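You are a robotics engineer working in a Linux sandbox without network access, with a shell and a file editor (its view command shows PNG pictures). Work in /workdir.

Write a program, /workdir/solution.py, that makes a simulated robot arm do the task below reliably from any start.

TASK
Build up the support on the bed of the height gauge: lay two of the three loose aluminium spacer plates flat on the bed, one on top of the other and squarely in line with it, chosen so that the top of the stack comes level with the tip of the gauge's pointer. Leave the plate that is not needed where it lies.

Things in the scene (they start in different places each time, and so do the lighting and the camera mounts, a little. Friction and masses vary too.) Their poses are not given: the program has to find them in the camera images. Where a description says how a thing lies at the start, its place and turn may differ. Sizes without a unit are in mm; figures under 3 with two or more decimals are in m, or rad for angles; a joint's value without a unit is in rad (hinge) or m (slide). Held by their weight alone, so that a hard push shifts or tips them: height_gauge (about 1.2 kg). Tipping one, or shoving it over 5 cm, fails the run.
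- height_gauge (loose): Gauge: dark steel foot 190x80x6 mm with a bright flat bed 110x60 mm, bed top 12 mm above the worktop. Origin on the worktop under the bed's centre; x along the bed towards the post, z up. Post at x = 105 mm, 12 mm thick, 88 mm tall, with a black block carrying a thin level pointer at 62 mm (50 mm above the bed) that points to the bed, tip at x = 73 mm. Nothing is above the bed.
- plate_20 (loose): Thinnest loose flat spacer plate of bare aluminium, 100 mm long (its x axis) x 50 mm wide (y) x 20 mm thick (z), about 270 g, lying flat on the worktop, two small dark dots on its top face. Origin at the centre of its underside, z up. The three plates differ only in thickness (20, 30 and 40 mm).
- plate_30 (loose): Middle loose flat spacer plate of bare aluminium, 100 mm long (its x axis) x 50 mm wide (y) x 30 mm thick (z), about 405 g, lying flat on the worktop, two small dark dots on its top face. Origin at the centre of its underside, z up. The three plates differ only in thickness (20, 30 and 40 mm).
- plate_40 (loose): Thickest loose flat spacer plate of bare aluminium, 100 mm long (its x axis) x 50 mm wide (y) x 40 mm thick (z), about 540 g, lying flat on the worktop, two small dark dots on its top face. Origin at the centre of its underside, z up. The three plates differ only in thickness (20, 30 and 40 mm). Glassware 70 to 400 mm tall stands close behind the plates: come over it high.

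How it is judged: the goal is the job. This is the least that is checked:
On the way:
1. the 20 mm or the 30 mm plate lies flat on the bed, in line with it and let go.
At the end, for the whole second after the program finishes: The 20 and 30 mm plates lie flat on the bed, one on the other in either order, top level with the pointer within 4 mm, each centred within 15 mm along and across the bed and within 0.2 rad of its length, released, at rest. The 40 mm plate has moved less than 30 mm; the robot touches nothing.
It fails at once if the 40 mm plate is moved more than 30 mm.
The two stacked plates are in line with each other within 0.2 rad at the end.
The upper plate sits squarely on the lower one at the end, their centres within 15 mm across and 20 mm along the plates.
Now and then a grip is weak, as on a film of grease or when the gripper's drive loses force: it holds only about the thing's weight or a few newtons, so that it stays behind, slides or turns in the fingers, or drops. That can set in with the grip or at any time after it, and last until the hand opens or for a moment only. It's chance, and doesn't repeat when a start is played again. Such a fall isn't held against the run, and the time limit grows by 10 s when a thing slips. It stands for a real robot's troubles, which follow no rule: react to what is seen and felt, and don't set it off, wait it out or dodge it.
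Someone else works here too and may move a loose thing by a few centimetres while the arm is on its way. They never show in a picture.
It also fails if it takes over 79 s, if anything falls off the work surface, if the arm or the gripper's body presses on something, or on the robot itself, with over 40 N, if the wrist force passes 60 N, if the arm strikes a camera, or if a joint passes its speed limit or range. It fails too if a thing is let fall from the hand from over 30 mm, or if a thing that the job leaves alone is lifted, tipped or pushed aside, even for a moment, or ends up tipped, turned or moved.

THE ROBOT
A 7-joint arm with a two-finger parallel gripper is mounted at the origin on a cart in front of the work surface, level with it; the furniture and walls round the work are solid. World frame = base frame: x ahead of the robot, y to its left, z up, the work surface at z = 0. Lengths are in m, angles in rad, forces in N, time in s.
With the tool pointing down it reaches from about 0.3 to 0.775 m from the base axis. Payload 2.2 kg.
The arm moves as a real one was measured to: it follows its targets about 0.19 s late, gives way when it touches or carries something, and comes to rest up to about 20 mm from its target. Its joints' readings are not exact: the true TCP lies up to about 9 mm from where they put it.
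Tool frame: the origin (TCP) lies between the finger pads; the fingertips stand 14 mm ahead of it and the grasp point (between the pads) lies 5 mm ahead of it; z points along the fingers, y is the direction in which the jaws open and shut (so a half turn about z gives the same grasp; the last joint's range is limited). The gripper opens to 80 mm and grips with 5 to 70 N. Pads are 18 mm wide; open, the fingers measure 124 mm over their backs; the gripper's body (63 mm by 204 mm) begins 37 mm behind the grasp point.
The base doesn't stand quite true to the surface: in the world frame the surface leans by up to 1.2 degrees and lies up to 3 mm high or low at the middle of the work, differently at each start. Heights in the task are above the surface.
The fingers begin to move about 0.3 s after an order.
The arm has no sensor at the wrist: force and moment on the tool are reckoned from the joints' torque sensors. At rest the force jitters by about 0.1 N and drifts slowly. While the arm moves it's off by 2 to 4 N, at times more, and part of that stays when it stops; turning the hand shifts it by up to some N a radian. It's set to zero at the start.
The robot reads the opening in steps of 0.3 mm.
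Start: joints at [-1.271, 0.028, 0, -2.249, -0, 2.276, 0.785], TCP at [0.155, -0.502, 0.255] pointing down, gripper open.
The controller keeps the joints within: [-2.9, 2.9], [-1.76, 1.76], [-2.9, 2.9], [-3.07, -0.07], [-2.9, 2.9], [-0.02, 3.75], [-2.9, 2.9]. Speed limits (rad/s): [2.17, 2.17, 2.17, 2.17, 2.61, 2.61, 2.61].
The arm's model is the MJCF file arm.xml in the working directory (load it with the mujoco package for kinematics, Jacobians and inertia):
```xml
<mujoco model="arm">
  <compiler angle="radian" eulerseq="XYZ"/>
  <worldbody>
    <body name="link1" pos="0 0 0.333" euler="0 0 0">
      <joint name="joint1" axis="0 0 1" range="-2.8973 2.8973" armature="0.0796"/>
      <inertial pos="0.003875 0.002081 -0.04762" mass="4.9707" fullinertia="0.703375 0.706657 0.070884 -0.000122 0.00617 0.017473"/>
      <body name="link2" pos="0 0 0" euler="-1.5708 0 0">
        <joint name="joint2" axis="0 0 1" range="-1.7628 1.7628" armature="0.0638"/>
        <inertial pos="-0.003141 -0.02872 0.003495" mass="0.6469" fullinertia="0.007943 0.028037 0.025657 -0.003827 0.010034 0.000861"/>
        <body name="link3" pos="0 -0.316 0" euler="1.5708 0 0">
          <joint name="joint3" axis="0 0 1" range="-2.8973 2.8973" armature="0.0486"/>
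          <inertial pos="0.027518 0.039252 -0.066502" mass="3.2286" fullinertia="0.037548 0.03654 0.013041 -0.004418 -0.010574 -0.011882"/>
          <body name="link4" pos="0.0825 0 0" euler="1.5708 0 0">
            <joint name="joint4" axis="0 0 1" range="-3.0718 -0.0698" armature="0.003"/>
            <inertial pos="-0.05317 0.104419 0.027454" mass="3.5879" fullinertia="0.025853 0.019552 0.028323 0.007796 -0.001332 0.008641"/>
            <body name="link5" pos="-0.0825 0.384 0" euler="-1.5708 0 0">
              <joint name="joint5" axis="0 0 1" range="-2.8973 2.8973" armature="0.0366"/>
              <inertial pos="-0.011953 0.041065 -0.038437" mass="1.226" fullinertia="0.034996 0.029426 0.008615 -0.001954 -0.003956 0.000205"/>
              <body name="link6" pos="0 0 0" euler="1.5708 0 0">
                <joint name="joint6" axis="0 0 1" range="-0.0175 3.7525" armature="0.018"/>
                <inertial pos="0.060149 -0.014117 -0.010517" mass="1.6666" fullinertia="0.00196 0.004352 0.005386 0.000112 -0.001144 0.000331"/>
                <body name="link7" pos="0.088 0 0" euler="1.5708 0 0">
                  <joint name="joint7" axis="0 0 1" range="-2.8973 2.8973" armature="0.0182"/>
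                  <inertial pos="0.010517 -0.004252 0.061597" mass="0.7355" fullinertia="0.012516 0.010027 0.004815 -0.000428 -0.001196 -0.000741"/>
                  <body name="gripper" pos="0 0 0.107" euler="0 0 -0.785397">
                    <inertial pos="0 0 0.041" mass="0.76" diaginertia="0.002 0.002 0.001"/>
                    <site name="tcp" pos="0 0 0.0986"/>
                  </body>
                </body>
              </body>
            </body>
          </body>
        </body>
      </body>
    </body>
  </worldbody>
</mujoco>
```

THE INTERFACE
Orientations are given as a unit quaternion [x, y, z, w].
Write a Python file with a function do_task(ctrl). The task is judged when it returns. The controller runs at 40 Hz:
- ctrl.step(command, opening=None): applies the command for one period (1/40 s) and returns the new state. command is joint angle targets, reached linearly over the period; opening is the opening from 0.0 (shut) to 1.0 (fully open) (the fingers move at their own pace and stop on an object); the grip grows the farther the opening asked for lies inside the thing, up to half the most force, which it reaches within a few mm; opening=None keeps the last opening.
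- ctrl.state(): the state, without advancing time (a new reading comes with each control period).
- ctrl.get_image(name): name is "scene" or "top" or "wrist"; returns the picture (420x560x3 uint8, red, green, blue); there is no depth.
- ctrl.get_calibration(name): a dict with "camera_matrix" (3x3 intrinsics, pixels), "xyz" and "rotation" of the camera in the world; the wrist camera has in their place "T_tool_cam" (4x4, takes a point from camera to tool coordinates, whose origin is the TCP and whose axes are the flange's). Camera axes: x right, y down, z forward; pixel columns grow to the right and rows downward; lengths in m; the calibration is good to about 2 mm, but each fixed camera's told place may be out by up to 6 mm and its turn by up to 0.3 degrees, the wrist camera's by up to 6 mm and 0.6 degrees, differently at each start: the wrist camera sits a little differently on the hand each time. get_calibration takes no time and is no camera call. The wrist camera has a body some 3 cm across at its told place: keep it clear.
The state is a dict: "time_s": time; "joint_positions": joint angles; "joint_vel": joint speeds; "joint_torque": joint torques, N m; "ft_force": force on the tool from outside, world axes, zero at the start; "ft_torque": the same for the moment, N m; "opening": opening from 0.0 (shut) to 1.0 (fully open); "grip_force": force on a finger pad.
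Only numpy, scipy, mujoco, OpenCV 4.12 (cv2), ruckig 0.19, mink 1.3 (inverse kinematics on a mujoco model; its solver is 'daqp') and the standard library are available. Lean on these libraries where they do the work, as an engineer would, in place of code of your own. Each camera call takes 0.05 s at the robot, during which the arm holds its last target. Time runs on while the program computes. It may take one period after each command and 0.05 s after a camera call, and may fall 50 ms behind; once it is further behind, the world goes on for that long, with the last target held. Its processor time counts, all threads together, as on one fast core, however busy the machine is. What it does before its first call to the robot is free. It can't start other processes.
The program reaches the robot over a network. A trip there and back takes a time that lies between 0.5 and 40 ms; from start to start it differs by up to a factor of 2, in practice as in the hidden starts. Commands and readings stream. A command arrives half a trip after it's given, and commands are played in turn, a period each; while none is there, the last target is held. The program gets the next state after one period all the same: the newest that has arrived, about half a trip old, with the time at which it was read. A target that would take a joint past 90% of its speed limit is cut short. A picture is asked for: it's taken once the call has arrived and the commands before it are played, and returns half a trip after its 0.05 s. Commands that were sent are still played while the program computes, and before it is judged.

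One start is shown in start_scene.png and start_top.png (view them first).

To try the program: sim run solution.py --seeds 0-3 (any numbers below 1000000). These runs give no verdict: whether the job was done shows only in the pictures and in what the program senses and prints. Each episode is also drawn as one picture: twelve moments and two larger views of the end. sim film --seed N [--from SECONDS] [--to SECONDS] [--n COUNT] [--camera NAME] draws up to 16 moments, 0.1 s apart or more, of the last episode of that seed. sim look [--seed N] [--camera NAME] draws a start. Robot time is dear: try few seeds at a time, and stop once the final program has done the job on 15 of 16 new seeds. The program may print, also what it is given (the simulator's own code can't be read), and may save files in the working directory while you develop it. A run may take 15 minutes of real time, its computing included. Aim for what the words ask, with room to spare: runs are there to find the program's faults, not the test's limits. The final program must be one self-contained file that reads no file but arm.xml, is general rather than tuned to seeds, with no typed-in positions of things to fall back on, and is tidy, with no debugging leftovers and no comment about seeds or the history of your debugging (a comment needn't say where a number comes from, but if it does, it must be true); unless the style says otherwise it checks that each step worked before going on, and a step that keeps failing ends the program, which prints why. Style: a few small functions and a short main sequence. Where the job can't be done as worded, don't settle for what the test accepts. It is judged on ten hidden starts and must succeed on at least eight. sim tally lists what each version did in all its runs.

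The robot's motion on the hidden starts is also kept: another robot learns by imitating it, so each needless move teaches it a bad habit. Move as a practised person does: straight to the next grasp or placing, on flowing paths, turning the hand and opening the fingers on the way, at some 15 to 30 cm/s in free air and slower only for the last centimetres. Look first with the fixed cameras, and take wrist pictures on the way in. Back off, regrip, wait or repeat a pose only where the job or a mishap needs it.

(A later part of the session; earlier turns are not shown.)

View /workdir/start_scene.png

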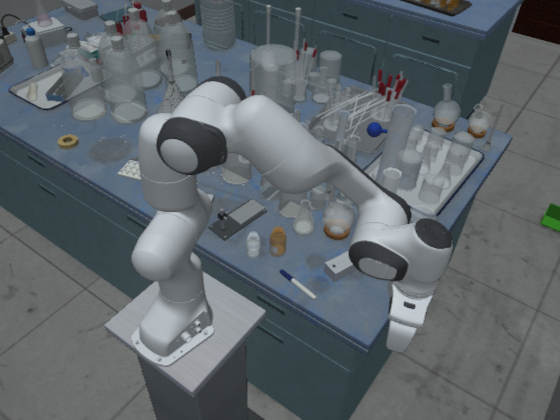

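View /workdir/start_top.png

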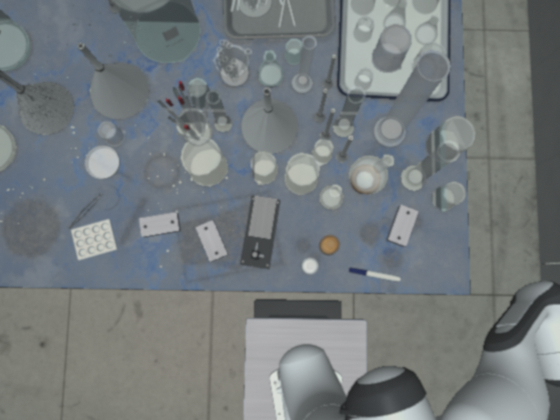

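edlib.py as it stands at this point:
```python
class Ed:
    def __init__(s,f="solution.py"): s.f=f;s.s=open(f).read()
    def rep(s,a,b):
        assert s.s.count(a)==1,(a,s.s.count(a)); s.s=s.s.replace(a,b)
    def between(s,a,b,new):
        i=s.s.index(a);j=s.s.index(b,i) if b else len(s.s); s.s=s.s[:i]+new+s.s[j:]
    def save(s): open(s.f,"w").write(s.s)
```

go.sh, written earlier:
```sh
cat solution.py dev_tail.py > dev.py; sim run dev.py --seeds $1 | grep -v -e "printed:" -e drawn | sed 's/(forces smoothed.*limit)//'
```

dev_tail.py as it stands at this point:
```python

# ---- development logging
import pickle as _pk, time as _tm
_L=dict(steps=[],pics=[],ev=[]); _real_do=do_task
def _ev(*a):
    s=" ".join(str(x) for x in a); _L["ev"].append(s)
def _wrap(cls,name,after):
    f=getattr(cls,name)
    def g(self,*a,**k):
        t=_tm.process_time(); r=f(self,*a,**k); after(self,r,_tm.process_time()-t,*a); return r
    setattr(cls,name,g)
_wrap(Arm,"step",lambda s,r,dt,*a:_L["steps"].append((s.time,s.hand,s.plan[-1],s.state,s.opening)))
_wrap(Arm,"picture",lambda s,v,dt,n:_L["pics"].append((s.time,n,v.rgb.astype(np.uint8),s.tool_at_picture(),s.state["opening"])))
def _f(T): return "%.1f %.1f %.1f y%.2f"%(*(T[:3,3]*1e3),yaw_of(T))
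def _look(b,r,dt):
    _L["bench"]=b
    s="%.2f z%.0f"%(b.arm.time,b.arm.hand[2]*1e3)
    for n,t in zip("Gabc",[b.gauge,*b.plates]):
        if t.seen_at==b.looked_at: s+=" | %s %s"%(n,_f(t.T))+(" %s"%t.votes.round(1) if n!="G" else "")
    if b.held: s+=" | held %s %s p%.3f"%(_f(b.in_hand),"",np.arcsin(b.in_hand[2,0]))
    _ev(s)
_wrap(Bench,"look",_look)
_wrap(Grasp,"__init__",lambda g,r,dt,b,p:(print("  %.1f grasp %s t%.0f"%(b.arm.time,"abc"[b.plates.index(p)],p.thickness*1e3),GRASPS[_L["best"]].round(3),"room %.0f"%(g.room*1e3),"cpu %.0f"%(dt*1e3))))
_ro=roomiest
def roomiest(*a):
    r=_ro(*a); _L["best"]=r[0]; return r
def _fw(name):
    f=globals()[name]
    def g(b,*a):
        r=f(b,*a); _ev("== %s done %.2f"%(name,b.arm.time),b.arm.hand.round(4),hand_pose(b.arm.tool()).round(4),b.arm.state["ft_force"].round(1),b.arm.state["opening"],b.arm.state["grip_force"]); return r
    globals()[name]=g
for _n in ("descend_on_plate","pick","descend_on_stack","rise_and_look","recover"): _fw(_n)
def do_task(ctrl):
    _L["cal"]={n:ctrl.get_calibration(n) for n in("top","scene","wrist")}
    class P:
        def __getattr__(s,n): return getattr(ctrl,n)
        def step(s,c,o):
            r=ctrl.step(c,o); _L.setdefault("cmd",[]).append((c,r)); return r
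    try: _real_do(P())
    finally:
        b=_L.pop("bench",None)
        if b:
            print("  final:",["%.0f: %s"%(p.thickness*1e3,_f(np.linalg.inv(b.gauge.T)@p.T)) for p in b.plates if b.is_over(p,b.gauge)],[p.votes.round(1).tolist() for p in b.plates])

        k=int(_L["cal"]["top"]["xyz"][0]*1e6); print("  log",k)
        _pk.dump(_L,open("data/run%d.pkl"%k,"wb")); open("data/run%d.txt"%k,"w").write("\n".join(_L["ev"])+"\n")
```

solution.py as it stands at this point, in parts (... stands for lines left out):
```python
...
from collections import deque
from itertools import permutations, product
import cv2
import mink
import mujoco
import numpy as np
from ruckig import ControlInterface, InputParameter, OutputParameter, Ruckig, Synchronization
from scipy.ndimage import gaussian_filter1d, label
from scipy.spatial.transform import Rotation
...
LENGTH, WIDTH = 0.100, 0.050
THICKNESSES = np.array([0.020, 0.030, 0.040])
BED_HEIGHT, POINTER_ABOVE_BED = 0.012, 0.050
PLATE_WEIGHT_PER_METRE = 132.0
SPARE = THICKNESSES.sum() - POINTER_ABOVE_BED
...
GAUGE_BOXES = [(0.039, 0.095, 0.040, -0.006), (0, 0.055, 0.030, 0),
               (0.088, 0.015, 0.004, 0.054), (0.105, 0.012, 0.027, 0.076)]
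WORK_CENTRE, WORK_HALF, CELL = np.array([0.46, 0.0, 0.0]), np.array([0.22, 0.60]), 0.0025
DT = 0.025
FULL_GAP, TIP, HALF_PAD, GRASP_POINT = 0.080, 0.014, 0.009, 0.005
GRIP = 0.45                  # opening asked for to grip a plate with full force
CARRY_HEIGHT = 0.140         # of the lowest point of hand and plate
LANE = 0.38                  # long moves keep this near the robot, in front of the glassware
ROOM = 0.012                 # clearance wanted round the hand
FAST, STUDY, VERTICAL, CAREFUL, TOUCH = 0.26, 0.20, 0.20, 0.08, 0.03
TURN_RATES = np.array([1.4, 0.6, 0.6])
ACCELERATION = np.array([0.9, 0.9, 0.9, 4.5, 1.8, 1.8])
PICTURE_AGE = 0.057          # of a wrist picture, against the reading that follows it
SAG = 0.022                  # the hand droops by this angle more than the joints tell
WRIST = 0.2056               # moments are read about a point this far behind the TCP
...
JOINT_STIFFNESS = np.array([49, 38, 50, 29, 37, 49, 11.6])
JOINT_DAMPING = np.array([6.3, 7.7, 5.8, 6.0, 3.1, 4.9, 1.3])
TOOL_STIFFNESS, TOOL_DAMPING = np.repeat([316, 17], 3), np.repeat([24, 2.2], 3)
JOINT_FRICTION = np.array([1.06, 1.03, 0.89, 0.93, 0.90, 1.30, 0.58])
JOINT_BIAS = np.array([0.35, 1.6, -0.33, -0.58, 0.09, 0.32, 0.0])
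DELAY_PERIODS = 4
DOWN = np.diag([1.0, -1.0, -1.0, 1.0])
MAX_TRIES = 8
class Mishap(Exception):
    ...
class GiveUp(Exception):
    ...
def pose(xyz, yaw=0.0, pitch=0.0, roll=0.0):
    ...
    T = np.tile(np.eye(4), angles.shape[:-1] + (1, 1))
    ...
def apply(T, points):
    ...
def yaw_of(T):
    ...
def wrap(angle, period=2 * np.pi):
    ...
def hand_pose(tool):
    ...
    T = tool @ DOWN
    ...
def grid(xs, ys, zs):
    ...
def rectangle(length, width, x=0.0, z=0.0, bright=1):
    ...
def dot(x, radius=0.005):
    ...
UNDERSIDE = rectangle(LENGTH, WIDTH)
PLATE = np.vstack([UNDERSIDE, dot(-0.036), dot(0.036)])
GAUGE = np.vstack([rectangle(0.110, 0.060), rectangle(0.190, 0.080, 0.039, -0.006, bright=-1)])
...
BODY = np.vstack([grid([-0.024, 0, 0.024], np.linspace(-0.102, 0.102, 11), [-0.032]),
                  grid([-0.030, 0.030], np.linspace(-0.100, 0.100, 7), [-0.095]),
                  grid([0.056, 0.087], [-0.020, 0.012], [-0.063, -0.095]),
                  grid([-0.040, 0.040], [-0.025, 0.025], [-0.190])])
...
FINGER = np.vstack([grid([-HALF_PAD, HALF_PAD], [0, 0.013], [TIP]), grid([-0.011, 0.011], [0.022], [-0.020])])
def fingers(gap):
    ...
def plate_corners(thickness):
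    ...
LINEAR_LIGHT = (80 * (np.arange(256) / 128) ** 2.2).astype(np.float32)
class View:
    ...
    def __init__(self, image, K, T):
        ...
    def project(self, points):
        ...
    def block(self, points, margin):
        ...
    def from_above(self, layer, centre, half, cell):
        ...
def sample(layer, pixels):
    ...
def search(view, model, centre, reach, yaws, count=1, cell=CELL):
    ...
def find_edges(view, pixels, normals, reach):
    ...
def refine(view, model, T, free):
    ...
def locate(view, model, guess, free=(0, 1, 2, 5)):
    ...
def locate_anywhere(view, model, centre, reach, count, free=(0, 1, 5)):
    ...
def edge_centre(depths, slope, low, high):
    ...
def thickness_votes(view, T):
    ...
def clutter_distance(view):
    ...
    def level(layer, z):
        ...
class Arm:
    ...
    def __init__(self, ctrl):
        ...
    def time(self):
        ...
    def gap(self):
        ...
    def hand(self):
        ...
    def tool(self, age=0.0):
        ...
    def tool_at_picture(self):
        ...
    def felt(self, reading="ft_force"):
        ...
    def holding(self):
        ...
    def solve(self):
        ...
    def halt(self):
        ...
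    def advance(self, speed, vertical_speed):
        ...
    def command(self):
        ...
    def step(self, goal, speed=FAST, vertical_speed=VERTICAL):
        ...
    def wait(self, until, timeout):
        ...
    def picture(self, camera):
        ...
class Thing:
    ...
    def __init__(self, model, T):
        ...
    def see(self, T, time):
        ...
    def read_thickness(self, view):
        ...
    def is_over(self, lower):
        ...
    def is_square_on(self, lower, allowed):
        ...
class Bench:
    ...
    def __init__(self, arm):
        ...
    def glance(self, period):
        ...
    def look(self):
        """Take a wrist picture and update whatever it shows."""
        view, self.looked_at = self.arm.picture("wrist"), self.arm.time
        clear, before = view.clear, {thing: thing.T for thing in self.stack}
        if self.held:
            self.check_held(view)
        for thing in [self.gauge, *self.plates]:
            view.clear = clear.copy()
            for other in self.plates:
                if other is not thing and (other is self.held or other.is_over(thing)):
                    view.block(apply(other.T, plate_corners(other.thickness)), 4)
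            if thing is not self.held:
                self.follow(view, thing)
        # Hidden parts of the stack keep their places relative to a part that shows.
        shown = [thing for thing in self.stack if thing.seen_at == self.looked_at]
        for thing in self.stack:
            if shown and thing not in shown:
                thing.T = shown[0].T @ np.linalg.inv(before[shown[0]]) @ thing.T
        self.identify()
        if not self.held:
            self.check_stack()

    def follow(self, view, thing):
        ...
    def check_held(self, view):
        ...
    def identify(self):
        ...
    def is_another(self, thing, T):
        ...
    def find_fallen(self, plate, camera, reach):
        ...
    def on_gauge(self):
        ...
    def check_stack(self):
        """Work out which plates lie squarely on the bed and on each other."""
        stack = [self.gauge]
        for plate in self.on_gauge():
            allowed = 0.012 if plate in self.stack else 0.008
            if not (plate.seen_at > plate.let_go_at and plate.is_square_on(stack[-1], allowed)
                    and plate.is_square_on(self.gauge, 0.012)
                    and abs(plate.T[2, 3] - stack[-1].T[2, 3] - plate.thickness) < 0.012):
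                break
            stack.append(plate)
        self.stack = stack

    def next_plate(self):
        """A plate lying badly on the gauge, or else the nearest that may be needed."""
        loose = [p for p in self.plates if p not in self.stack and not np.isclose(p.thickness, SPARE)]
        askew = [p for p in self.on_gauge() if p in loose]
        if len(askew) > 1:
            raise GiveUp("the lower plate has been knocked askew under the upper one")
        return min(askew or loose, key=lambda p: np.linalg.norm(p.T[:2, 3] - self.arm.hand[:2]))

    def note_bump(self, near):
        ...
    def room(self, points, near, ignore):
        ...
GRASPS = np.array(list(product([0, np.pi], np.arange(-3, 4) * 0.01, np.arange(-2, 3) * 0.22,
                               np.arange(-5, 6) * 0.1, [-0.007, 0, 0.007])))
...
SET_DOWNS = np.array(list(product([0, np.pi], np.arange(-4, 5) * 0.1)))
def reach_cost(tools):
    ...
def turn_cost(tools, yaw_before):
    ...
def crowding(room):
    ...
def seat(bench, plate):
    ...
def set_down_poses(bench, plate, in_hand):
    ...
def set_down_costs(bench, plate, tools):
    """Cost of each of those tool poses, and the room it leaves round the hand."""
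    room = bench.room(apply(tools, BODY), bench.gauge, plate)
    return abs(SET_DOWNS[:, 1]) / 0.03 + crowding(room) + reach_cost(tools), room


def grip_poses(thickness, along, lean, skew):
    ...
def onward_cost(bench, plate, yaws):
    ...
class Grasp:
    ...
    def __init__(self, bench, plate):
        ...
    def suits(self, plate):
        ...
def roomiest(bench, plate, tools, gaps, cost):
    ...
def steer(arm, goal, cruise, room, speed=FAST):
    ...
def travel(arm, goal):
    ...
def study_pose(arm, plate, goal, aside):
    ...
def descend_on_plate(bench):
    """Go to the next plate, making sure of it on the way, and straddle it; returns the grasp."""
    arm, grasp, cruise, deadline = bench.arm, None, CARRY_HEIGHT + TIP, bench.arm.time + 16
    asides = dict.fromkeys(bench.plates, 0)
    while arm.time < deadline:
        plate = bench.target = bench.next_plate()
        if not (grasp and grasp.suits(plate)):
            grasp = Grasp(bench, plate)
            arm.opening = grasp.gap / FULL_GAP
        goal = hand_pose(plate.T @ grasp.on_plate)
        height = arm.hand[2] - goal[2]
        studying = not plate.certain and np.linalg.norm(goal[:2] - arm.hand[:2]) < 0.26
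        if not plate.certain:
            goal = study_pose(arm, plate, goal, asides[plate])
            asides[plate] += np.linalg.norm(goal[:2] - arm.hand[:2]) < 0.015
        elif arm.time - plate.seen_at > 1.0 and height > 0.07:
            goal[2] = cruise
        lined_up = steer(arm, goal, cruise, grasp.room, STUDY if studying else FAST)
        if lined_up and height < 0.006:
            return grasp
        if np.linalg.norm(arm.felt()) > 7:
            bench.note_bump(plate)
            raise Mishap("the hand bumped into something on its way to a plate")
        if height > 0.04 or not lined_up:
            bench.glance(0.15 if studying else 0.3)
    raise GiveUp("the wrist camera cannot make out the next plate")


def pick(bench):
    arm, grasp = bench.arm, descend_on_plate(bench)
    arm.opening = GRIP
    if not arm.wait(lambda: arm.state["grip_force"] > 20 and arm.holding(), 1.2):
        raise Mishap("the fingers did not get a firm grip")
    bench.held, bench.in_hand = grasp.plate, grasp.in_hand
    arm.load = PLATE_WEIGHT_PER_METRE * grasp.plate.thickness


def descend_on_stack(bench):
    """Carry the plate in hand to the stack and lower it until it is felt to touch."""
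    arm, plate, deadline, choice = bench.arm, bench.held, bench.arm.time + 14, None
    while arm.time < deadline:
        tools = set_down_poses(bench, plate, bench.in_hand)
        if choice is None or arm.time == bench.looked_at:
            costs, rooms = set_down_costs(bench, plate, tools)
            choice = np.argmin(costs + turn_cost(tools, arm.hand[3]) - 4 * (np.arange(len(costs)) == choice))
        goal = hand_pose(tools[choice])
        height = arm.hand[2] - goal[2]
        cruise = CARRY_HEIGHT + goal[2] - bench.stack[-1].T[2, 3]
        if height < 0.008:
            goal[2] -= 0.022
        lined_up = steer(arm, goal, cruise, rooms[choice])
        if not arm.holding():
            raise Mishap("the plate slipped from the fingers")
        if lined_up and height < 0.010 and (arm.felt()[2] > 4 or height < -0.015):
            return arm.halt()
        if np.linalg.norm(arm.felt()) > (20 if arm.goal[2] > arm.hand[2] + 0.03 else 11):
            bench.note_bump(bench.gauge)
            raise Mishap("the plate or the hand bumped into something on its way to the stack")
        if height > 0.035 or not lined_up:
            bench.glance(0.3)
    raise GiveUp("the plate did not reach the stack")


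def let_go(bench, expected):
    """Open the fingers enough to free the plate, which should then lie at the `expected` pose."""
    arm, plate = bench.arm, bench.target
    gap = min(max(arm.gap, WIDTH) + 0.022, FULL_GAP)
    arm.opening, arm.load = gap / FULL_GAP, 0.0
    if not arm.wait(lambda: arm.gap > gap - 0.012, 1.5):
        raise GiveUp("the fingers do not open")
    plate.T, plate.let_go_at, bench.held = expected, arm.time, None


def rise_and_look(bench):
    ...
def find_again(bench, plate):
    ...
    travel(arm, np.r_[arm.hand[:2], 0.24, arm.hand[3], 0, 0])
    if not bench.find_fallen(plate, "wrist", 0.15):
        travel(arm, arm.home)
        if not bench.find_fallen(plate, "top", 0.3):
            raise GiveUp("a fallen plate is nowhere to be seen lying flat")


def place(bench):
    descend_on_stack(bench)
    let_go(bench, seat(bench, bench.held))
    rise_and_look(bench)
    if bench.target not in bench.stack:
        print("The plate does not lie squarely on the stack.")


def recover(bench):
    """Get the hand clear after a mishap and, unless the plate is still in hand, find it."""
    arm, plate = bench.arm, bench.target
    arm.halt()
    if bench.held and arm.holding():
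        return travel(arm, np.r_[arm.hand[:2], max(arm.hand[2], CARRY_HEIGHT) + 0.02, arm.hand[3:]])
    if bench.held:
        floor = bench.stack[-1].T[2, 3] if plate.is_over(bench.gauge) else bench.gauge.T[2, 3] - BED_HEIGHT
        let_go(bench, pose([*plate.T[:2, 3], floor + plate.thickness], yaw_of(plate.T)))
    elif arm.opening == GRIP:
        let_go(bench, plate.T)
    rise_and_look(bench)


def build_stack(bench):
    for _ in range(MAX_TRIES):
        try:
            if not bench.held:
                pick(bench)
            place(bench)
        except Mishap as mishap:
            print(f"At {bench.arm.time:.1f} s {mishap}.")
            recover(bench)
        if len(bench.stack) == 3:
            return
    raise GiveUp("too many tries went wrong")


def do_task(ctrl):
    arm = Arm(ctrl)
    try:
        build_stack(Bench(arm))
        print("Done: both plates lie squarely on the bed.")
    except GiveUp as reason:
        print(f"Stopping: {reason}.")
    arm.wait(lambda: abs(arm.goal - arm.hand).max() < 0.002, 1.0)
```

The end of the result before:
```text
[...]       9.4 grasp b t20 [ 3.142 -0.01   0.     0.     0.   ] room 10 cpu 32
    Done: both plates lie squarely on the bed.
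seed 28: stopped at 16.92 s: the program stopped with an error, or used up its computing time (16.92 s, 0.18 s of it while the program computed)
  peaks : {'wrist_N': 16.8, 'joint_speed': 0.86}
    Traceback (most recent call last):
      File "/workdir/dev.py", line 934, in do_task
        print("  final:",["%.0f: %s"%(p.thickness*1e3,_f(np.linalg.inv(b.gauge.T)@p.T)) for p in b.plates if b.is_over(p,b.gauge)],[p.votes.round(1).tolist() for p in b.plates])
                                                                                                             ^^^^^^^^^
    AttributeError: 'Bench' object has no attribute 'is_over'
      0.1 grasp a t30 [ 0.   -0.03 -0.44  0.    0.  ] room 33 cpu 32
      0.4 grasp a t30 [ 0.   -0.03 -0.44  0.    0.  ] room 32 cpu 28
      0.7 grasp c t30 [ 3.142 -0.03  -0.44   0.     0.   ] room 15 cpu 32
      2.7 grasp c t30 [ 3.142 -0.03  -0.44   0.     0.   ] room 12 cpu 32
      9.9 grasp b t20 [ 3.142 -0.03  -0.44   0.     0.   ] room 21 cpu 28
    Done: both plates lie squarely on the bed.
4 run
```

```bash
cd /workdir && sed -i 's/if b.is_over(p,b.gauge)/if p.is_over(b.gauge)/' dev_tail.py; ls -t pics | head -5; sim film --seed 26 --from 8.4 --to 20.4 --n 16 --camera wrist
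```

```text
film_49_28.png
film_49_27.png
film_49_26.png
film_49_12.png
film_45_26.png
picture: /workdir/pics/part_2_26.png
```

View /workdir/pics/part_2_26.png

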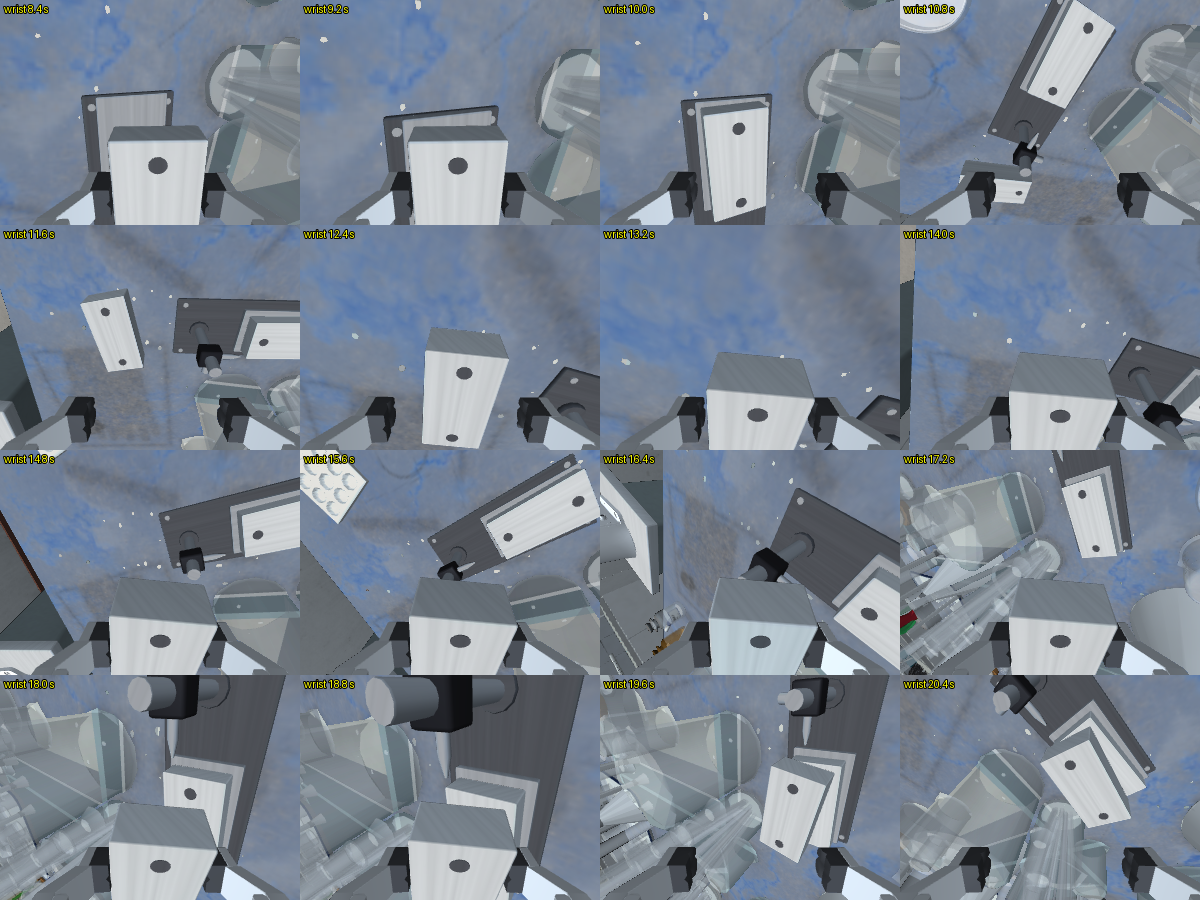

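```bash
cd /workdir && python - <<'E'
from edlib import Ed
e=Ed()
e.rep('''    room = bench.room(apply(tools, BODY), bench.gauge, plate)
    return abs(SET_DOWNS[:, 1]) / 0.03 + crowding(room) + reach_cost(tools), room
''','''    room = bench.room(apply(tools, BODY), bench.gauge, plate)
    off_centre = abs((np.linalg.inv(seat(bench, plate)) @ tools)[..., 0, 3])
    rolling = abs(SET_DOWNS[:, 1]) / 0.03 * (1 + (off_centre / 0.02) ** 2)      # a plate rolled by one end may twist
    return rolling + crowding(room) + reach_cost(tools), room
''')
e.rep('''    gap = min(max(arm.gap, WIDTH) + 0.022, FULL_GAP)
    arm.opening, arm.load = gap / FULL_GAP, 0.0
    if not arm.wait(lambda: arm.gap > gap - 0.012, 1.5):
''','''    rolled = abs(arm.hand[5]) > 0.15      # the plate then leans on a finger until it lies flat
    gap = FULL_GAP if rolled else min(max(arm.gap, WIDTH) + 0.022, FULL_GAP)
    arm.opening, arm.load = gap / FULL_GAP, 0.0
    if not arm.wait(lambda: arm.gap > gap - (0.002 if rolled else 0.012), 1.5):
''')
e.rep('''    if bench.target not in bench.stack:
        print("The plate does not lie squarely on the stack.")
''','''    if bench.target not in bench.stack:
        raise Mishap("the plate does not lie squarely on the stack")
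''')
e.rep('''        if not self.held:
            self.check_stack()
''','''        if not self.held:
            self.check_stack()
''')
e.rep('''        askew = [p for p in self.on_gauge() if p in loose]
''','''        askew = [p for p in self.on_gauge() if p in loose]
''')
e.rep('''            allowed = 0.012 if plate in self.stack else 0.008
            if not (plate.seen_at > plate.let_go_at and plate.is_square_on(stack[-1], allowed)
                    and plate.is_square_on(self.gauge, 0.012)
                    and abs(plate.T[2, 3] - stack[-1].T[2, 3] - plate.thickness) < 0.012):
                break
            stack.append(plate)
        self.stack = stack
''','''            allowed = 0.012 if plate in self.stack else 0.009
            if not (plate.seen_at > plate.let_go_at and plate.is_square_on(stack[-1], allowed)
                    and plate.is_square_on(self.gauge, 0.012)
                    and abs(plate.T[2, 3] - stack[-1].T[2, 3] - plate.thickness) < 0.012):
                break
            stack.append(plate)
        self.stack = stack

    def finished(self):
        return len(self.stack) == 3
''')
e.rep('''straddle it; returns the grasp."""''','''straddle it.

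    Returns the grasp, or None if a better look on the way shows that the stack is good as it is.
    """''')
e.rep('''    while arm.time < deadline:
        plate = bench.target''','''    while not bench.finished():
        if arm.time > deadline:
            raise GiveUp("the wrist camera cannot make out the next plate")
        plate = bench.target''')
e.rep('''0.15 if studying else 0.3)
    raise GiveUp("the wrist camera cannot make out the next plate")
''','''0.15 if studying else 0.3)
    return None
''')
e.between("def pick(bench):","    arm.opening = GRIP",'''def grip(bench, grasp):
    arm = bench.arm
''')
e.between("def place(bench):","def recover",'''def place(bench):
    descend_on_stack(bench)
    let_go(bench, seat(bench, bench.held))
    rise_and_look(bench)
    if bench.target not in bench.stack:
        print(f"At {bench.arm.time:.1f} s the plate is not seen to lie squarely on the stack.")


''')
e.rep('''            if not bench.held:
                pick(bench)
            place(bench)
''','''            if not bench.held and (grasp := descend_on_plate(bench)):
                grip(bench, grasp)
            if bench.held:
                place(bench)
''')
e.rep('''        if len(bench.stack) == 3:
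            return
''','''        if bench.finished():
            return
''')
e.rep('''    arm.wait(lambda: abs(arm.goal - arm.hand).max() < 0.002, 1.0)''','''    arm.goal[[0, 1, 3, 4, 5]] = arm.hand[[0, 1, 3, 4, 5]]
    arm.goal[2] = max(arm.hand[2], CARRY_HEIGHT + TIP)
    arm.wait(lambda: abs(arm.goal - arm.hand).max() < 0.002, 1.5)''')
e.save()
d=Ed("dev_tail.py");d.rep('"pick"','"grip"');d.save()
E
bash go.sh 26,29-31
```

```text
seed 26: ran (35.35 s, 0.36 s of it while the program computed)
  peaks : {'wrist_N': 11.31, 'joint_speed': 0.8}
      0.1 grasp a t30 [ 3.142  0.01   0.    -0.2    0.   ] room 11 cpu 32
      0.7 grasp a t30 [ 3.142  0.01   0.    -0.1    0.   ] room 14 cpu 32
      0.9 grasp c t30 [ 3.142 -0.01   0.     0.1    0.   ] room 43 cpu 52
      3.3 grasp c t30 [ 3.142 -0.01   0.     0.1    0.   ] room 43 cpu 28
      3.5 grasp c t20 [3.142 0.    0.    0.1   0.   ] room 42 cpu 28
      10.3 grasp b t30 [ 0.     0.     0.    -0.2   -0.007] room 3 cpu 32
      12.2 grasp b t30 [0.  0.  0.  0.4 0. ] room 6 cpu 28
    At 19.9 s the plate is not seen to lie squarely on the stack.
      19.9 grasp b t30 [ 0.    0.   -0.22  0.3   0.  ] room -5 cpu 64
    At 21.8 s the hand bumped into something on its way to a plate.
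      22.3 grasp b t30 [0.  0.  0.  0.5 0. ] room -5 cpu 40
    At 23.7 s the hand bumped into something on its way to a plate.
      24.2 grasp b t30 [ 0.   -0.01  0.    0.3   0.  ] room -10 cpu 40
    At 25.4 s the hand bumped into something on its way to a plate.
      26.0 grasp b t30 [0.  0.  0.  0.4 0. ] room -9 cpu 40
    Done: both plates lie squarely on the bed.
      final: ['30: -2.6 -6.6 49.8 y0.08', '20: -0.9 0.2 16.4 y0.05'] [[0.0, 3.4, 14.3], [2.3, 3.8, 0.0], [8.0, 0.0, 0.0]]
      log 252629
seed 29: ran (17.4 s, 0.47 s of it while the program computed)
  peaks : {'wrist_N': 11.28, 'joint_speed': 0.85}
      0.1 grasp b t30 [ 3.142 -0.01  -0.22   0.     0.   ] room 53 cpu 37
      1.0 grasp a t30 [ 0.   -0.01 -0.22  0.    0.  ] room 16 cpu 28
      2.7 grasp a t20 [ 0.   -0.01 -0.22  0.    0.  ] room 20 cpu 28
      9.2 grasp c t30 [ 3.142 -0.01  -0.22   0.     0.   ] room 41 cpu 28
    Done: both plates lie squarely on the bed.
      final: ['20: 4.9 2.9 16.4 y0.00', '30: 2.1 -0.3 41.3 y0.01'] [[11.8, 2.0, 0.0], [0.0, 5.6, 18.3], [0.0, 3.9, 0.0]]
      log 268108
seed 30: ran (18.22 s, 0.35 s of it while the program computed)
  peaks : {'wrist_N': 14.28, 'joint_speed': 0.74}
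      0.1 grasp a t30 [ 3.142 -0.02   0.     0.5    0.   ] room -5 cpu 40
      9.4 grasp b t30 [0. 0. 0. 0. 0.] room 43 cpu 29
      10.0 grasp b t20 [0. 0. 0. 0. 0.] room 42 cpu 28
    Done: both plates lie squarely on the bed.
      final: ['30: -3.7 -3.5 30.5 y0.02', '20: -3.1 -1.8 50.6 y0.01'] [[0.6, 7.9, 0.0], [15.9, 1.3, 0.0], [0.0, 0.6, 4.0]]
      log 216387
seed 31: ran (18.07 s, 0.66 s of it while the program computed)
  peaks : {'wrist_N': 14.47, 'joint_speed': 0.65}; upsets: ['plate_20 was moved 18 mm at 3.3 s']
      0.1 grasp b t30 [3.142 0.    0.    0.    0.   ] room 10 cpu 36
      0.8 grasp b t30 [3.142 0.    0.    0.    0.   ] room 13 cpu 34
      1.0 grasp c t30 [0. 0. 0. 0. 0.] room 12 cpu 29
      9.7 grasp a t20 [0. 0. 0. 0. 0.] room 14 cpu 28
    Done: both plates lie squarely on the bed.
      final: ['20: -2.0 0.8 46.7 y0.00', '30: -3.3 2.6 34.0 y-0.01'] [[11.8, 0.0, 0.0], [0.0, 1.2, 15.7], [0.0, 12.0, 0.0]]
      log 212974
4 run
```

```bash
cd /workdir && cat data/run252629.txt | cut -c1-220 | sed -n 12,75p; cat data/run268108.txt | cut -c1-200; python pl.py 252629 0 21
```

View /workdir/a.png

```text
3.52 z168 | c 359.2 239.4 21.2 y1.87 [8. 0. 0.]
3.88 z122 | c 357.9 240.8 19.9 y1.87 [8. 0. 0.]
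== descend_on_plate done 4.65 [ 0.3579  0.2407  0.025  -1.1689  0.      0.    ] [ 3.570e-01  2.420e-01  2.600e-02 -1.168e+00 -2.000e-04 -1.600e-03] [0.8 1.2 1.5] 0.9262360248447203 0.0
== grip done 5.25 [ 0.3579  0.2408  0.02   -1.1689  0.      0.    ] [ 3.5800e-01  2.4000e-01  2.0400e-02 -1.1737e+00 -1.2000e-03 -3.0000e-04] [0.  1.1 0.9] 0.6281739130434781 34.103160858212505
5.33 z20 | held -1.5 0.4 0.2 y0.09  p-0.000
5.71 z68 | held -1.5 0.4 0.3 y0.09  p-0.000
6.08 z140 | held -1.5 0.4 0.3 y0.09  p-0.000
6.47 z167 | held -1.3 0.1 0.0 y0.10  p-0.009
6.84 z168 | held -1.3 0.1 0.1 y0.10  p-0.009
7.22 z168 | G 581.5 409.4 12.7 y-3.05 | held -1.3 0.0 0.1 y0.10  p-0.009
7.60 z154 | G 580.5 409.6 12.0 y-3.06 | held -1.4 -0.0 0.3 y0.10  p-0.009
7.95 z115 | G 579.4 409.8 12.3 y-3.06 | held -1.6 0.2 0.8 y0.10  p-0.009
8.33 z85 | G 579.2 410.0 11.7 y-3.06 | held -1.6 0.2 0.9 y0.10  p-0.009
== descend_on_stack done 9.11 [ 0.5797  0.4183  0.0405  0.1711  0.0529 -0.4516] [ 0.5797  0.4183  0.0405  0.1711  0.0529 -0.4516] [-1.7 -1.   4.9] 0.6281739130434781 34.32371274197067
10.31 z108 | G 579.3 410.2 15.3 y-3.06 | c 581.6 412.1 35.9 y-3.01 [8. 0. 0.]
== rise_and_look done 10.31 [ 0.5797  0.4183  0.1081  0.1711  0.0529 -0.4516] [ 0.5807  0.4195  0.1042  0.1691  0.0525 -0.4524] [-0.   0.2 -1.9] 0.9999503105590062 0.0
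10.66 z150 | G 579.2 410.4 13.3 y-3.05 | c 581.5 411.7 33.1 y-3.01 [8. 0. 0.]
11.04 z154 | G 575.6 408.5 13.1 y-3.03 | c 576.1 409.4 34.1 y-2.99 [8. 0. 0.]
11.42 z154 | G 575.8 407.7 16.0 y-3.03 | b 372.4 381.6 31.8 y1.86 [2.3 3.8 0. ] | c 582.9 406.4 26.0 y-2.98 [8. 0. 0.]
11.79 z147 | G 580.1 401.3 14.4 y-3.05 | b 374.4 379.1 31.5 y1.85 [2.3 3.8 0. ] | c 584.2 402.9 32.2 y-3.00 [8. 0. 0.]
12.18 z96 | b 376.0 379.4 30.7 y1.85 [2.3 3.8 0. ]
12.55 z113 | b 375.9 379.7 32.0 y1.85 [2.3 3.8 0. ]
12.93 z151 | b 375.8 378.8 31.3 y1.86 [2.3 3.8 0. ]
13.29 z114 | b 377.6 379.5 30.4 y1.86 [2.3 3.8 0. ]
13.67 z83 | b 378.7 380.4 30.8 y1.86 [2.3 3.8 0. ]
== descend_on_plate done 14.49 [ 0.3787  0.3804  0.0283  2.2561 -0.     -0.    ] [3.7890e-01 3.8070e-01 3.0200e-02 2.2599e+00 1.4000e-03 0.0000e+00] [-1.5  0.5 -0.4] 0.9999503105590062 0.0
== grip done 15.07 [ 0.3787  0.3804  0.0238  2.2561 -0.     -0.    ] [3.7930e-01 3.8010e-01 2.4000e-02 2.2519e+00 1.0000e-03 1.0000e-04] [-0.1 -1.2  0.3] 0.7339378881987577 28.86995377691619
15.15 z24 | held 1.7 2.2 -7.1 y0.39  p0.000
15.53 z71 | held 1.7 2.2 -7.0 y0.39  p0.000
15.90 z143 | held 1.8 2.2 -7.1 y0.39  p0.000
16.28 z170 | held 1.7 2.2 -7.0 y0.39  p0.000
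16.63 z171 | held 1.8 2.2 -6.9 y0.39  p0.000
16.99 z172 | held 1.8 2.3 -6.8 y0.39  p0.000
17.37 z157 | held 1.8 2.3 -6.9 y0.39  p0.000
17.74 z127 | held 1.8 2.3 -6.8 y0.39  p0.000
18.12 z97 | held 1.8 2.3 -6.8 y0.39  p0.000
== descend_on_stack done 18.77 [ 0.5842  0.4092  0.0626  3.6143 -0.1477  0.3765] [ 0.5842  0.4092  0.0626  3.6143 -0.1477  0.3765] [ 0.4 -1.8 12.7] 0.7243229813664596 29.81578885508327
19.90 z127 | b 585.4 403.0 62.2 y-2.91 [2.3 3.8 0. ]
== rise_and_look done 19.90 [ 0.5842  0.4092  0.127   3.6143 -0.1477  0.3765] [ 0.5861  0.4092  0.1232  3.6103 -0.1484  0.382 ] [ 0.5 -1.4 -0.8] 0.9999503105590062 0.0
20.27 z152 | b 586.0 402.7 61.5 y-2.91 [2.3 3.8 0. ]
20.62 z154 | b 586.3 402.6 61.2 y-2.92 [2.3 3.8 0. ]
20.98 z140 | b 586.3 401.3 60.8 y-2.92 [2.3 3.8 0. ]
21.35 z110 | b 586.3 401.1 61.5 y-2.92 [2.3 3.8 0. ]
22.33 z139 | G 588.7 408.2 11.2 y-3.06 | b 586.2 400.7 62.3 y-2.92 [2.3 3.8 0. ]
== rise_and_look done 22.33 [ 0.5863  0.4001  0.139   3.6681 -0.2101 -0.0669] [ 0.5875  0.4012  0.1366  3.6676 -0.2097 -0.0685] [-0.4  0.4 -0.5] 0.9999503105590062 0.0
== recover done 22.33 [ 0.5863  0.4001  0.139   3.6681 -0.2101 -0.0669] [ 0.5875  0.4012  0.1366  3.6676 -0.2097 -0.0685] [-0.4  0.4 -0.5] 0.9999503105590062 0.0
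22.71 z140 | G 590.0 409.3 10.2 y-3.05 | b 586.2 401.5 61.4 y-2.92 [2.3 3.8 0. ]
23.09 z110 | b 585.4 402.5 62.0 y-2.92 [2.3 3.8 0. ]
24.22 z132 | b 585.1 402.4 64.1 y-2.92 [2.3 3.8 0. ]
== rise_and_look done 24.22 [ 5.8190e-01  4.0150e-01  1.3160e-01  3.8666e+00 -1.6000e-03 -1.2000e-03] [ 5.8270e-01  4.0300e-01  1.2700e-01  3.8636e+00 -2.6000e-03 -2.1000e-03] [-1.   0.8 -0.9] 0.9999503105590062 0.0
== recover done 24.22 [ 5.8190e-01  4.0150e-01  1.3160e-01  3.8666e+00 -1.6000e-03 -1.2000e-03] [ 5.8270e-01  4.0300e-01  1.2700e-01  3.8636e+00 -2.6000e-03 -2.1000e-03] [-1.   0.8 -0.9] 0.9999503105590062 0.0
24.57 z135 | b 585.7 402.0 62.4 y-2.93 [2.3 3.8 0. ]
24.93 z107 | b 585.8 401.7 62.7 y-2.92 [2.3 3.8 0. ]
26.00 z131 | b 585.6 401.8 64.3 y-2.92 [2.3 3.8 0. ]
== rise_and_look done 26.00 [ 5.9550e-01  4.0200e-01  1.3150e-01  3.6586e+00 -8.0000e-04  3.0000e-04] [ 5.9850e-01  4.0400e-01  1.2760e-01  3.6593e+00  1.1000e-03 -2.3000e-03] [-1.1 -0.4 -1.5] 0.9999503105590062 0.0
== recover done 26.00 [ 5.9550e-01  4.0200e-01  1.3150e-01  3.6586e+00 -8.0000e-04  3.0000e-04] [ 5.9850e-01  4.0400e-01  1.2760e-01  3.6593e+00  1.1000e-03 -2.3000e-03] [-1.1 -0.4 -1.5] 0.9999503105590062 0.0
26.35 z135 | b 585.6 401.6 62.8 y-2.92 [2.3 3.8 0. ]
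26.73 z105 | b 585.5 402.1 62.7 y-2.92 [2.3 3.8 0. ]
== descend_on_plate done 27.43 [ 0.5855  0.4021  0.0602  3.762  -0.      0.    ] [5.8640e-01 4.0240e-01 6.8300e-02 3.7616e+00 5.1000e-03 2.9000e-03] [-1.6  0.8  5.3] 0.9999503105590062 0.0
== grip done 28.01 [ 0.5855  0.4021  0.0558  3.7619 -0.      0.    ] [5.8810e-01 4.0310e-01 6.8100e-02 3.7613e+00 8.7000e-03 3.5000e-03] [-2.5 -0.4 10.8] 0.7243229813664596 29.10240398311899
28.08 z56 | held 2.8 2.9 5.7 y0.38  p-0.000
28.47 z103 | held 3.0 2.9 7.5 y0.38  p-0.000
28.82 z166 | G 588.9 410.2 13.7 y-3.06 | held 2.9 2.9 6.2 y0.38  p0.026
29.17 z182 | G 589.0 409.4 13.3 y-3.05 | held 2.9 2.9 6.5 y0.39  p0.026
0.44 z251
0.79 z250 | b 382.4 -237.9 56.4 y2.90 [0. 0. 4.]
1.00 z233 | b 379.5 -236.3 59.1 y2.91 [0.  0.  7.9]
1.35 z222 | b 382.4 -240.1 58.3 y2.87 [ 0.   1.3 11.9]
1.73 z222 | b 383.5 -233.7 40.0 y2.90 [ 0.   1.3 11.9]
2.11 z222 | b 383.9 -235.1 49.6 y2.90 [ 0.   1.3 11.9]
2.46 z222 | b 388.7 -225.6 69.2 y2.90 [ 0.   4.8 14.9]
2.69 z218 | a 425.9 187.2 19.9 y0.64 [7.9 1.1 0. ] | b 385.3 -229.4 55.6 y2.90 [ 0.   5.6 18.3]
3.07 z188 | a 425.9 185.9 22.7 y0.64 [11.8  2.   0. ]
3.45 z159 | a 425.6 186.2 23.1 y0.66 [11.8  2.   0. ]
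3.83 z127 | a 425.7 183.2 22.4 y0.64 [11.8  2.   0. ] | c 294.7 337.9 29.3 y2.54 [0. 0. 0.]
== descend_on_plate done 4.65 [ 0.4168  0.1766  0.0285  0.6427 -0.22    0.    ] [ 4.168e-01  1.772e-01  3.080e-02  6.449e-01 -2.197e-01 -5.000e-04] [-9.1  0.6  0.2] 0.9005962732919254 0.0
== grip done 5.22 [ 0.4169  0.1766  0.0241  0.6427 -0.22    0.    ] [ 0.4163  0.1772  0.0245  0.6454 -0.2202  0.0009] [-9.1  0.1  2. ] 0.6185590062111801 35.15929698944092
5.30 z24 | held 11.5 1.3 3.8 y-0.00  p0.220
5.68 z72 | held 11.5 1.3 4.0 y-0.00  p0.220
6.06 z141 | held 11.5 1.3 3.9 y-0.00  p0.220
6.44 z160 | c 293.8 342.5 28.5 y2.54 [0.  3.9 0. ] | held 11.4 1.3 4.0 y-0.00  p0.220
6.82 z161 | held 11.4 1.5 4.0 y-0.01  p0.220
7.19 z147 | held 11.7 0.7 1.0 y-0.01  p0.207
7.58 z78 | held 11.1 1.9 4.3 y-0.01  p0.191
== descend_on_stack done 8.18 [ 0.4976  0.4296  0.034  -0.1072 -0.194  -0.0612] [ 0.4976  0.4296  0.034  -0.1072 -0.194  -0.0612] [-11.1  -2.9  21.4] 0.6185590062111801 35.00222682952881
9.18 z102 | G 516.1 430.1 11.8 y3.02 | a 510.9 427.7 31.7 y3.02 [11.8  2.   0. ]
== rise_and_look done 9.25 [ 0.4976  0.4296  0.1158 -0.1072 -0.194  -0.0612] [ 0.4987  0.4303  0.1116 -0.1107 -0.1958 -0.0638] [-5.3  3.2 -1.3] 0.9005962732919254 0.0
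9.56 z147 | G 514.6 428.9 14.4 y3.02 | a 509.4 426.6 30.8 y3.02 [11.8  2.   0. ]
9.91 z154 | a 511.3 429.3 32.7 y3.03 [11.8  2.   0. ]
10.29 z154 | a 509.6 429.2 30.0 y3.02 [11.8  2.   0. ] | c 288.4 342.1 28.7 y2.54 [0.  3.9 0. ]
10.67 z111 | c 290.4 343.4 27.6 y2.56 [0.  3.9 0. ]
== descend_on_plate done 11.42 [ 0.2812  0.3495  0.0271 -0.5859 -0.22    0.    ] [ 0.2821  0.3497  0.0284 -0.5636 -0.222  -0.0052] [-2.   1.5  0.4] 0.9005962732919254 0.0
== grip done 11.99 [ 0.2812  0.3495  0.0223 -0.5858 -0.22    0.    ] [ 0.2816  0.3498  0.0227 -0.5689 -0.2208 -0.0033] [-1.9  0.6  1.2] 0.6185590062111801 35.03403425216675
12.07 z22 | held 12.1 1.5 -3.7 y0.01  p0.220
12.43 z55 | held 12.1 1.5 -3.6 y0.01  p0.220
12.78 z124 | held 12.2 1.5 -3.5 y0.01  p0.220
13.17 z162 | held 12.1 1.4 -3.5 y0.01  p0.220
13.54 z164 | a 510.1 428.1 36.7 y3.02 [11.8  2.   0. ] | held 12.0 1.6 -3.3 y0.01  p0.220
13.92 z142 | held 12.0 1.5 -3.4 y0.00  p0.220
== descend_on_stack done 14.79 [ 0.5012  0.4324  0.0553 -0.115  -0.221  -0.0012] [ 0.5012  0.4324  0.0553 -0.115  -0.221  -0.0012] [-9.1  0.  13.6] 0.6185590062111801 34.9500972032547
15.80 z121 | c 513.2 431.0 61.6 y3.02 [0.  3.9 0. ]
== rise_and_look done 15.80 [ 0.5012  0.4324  0.1211 -0.115  -0.221  -0.0012] [ 0.5055  0.4327  0.1195 -0.1214 -0.226  -0.0013] [-5.9  1.5 -0.9] 0.9005962732919254 0.0
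```

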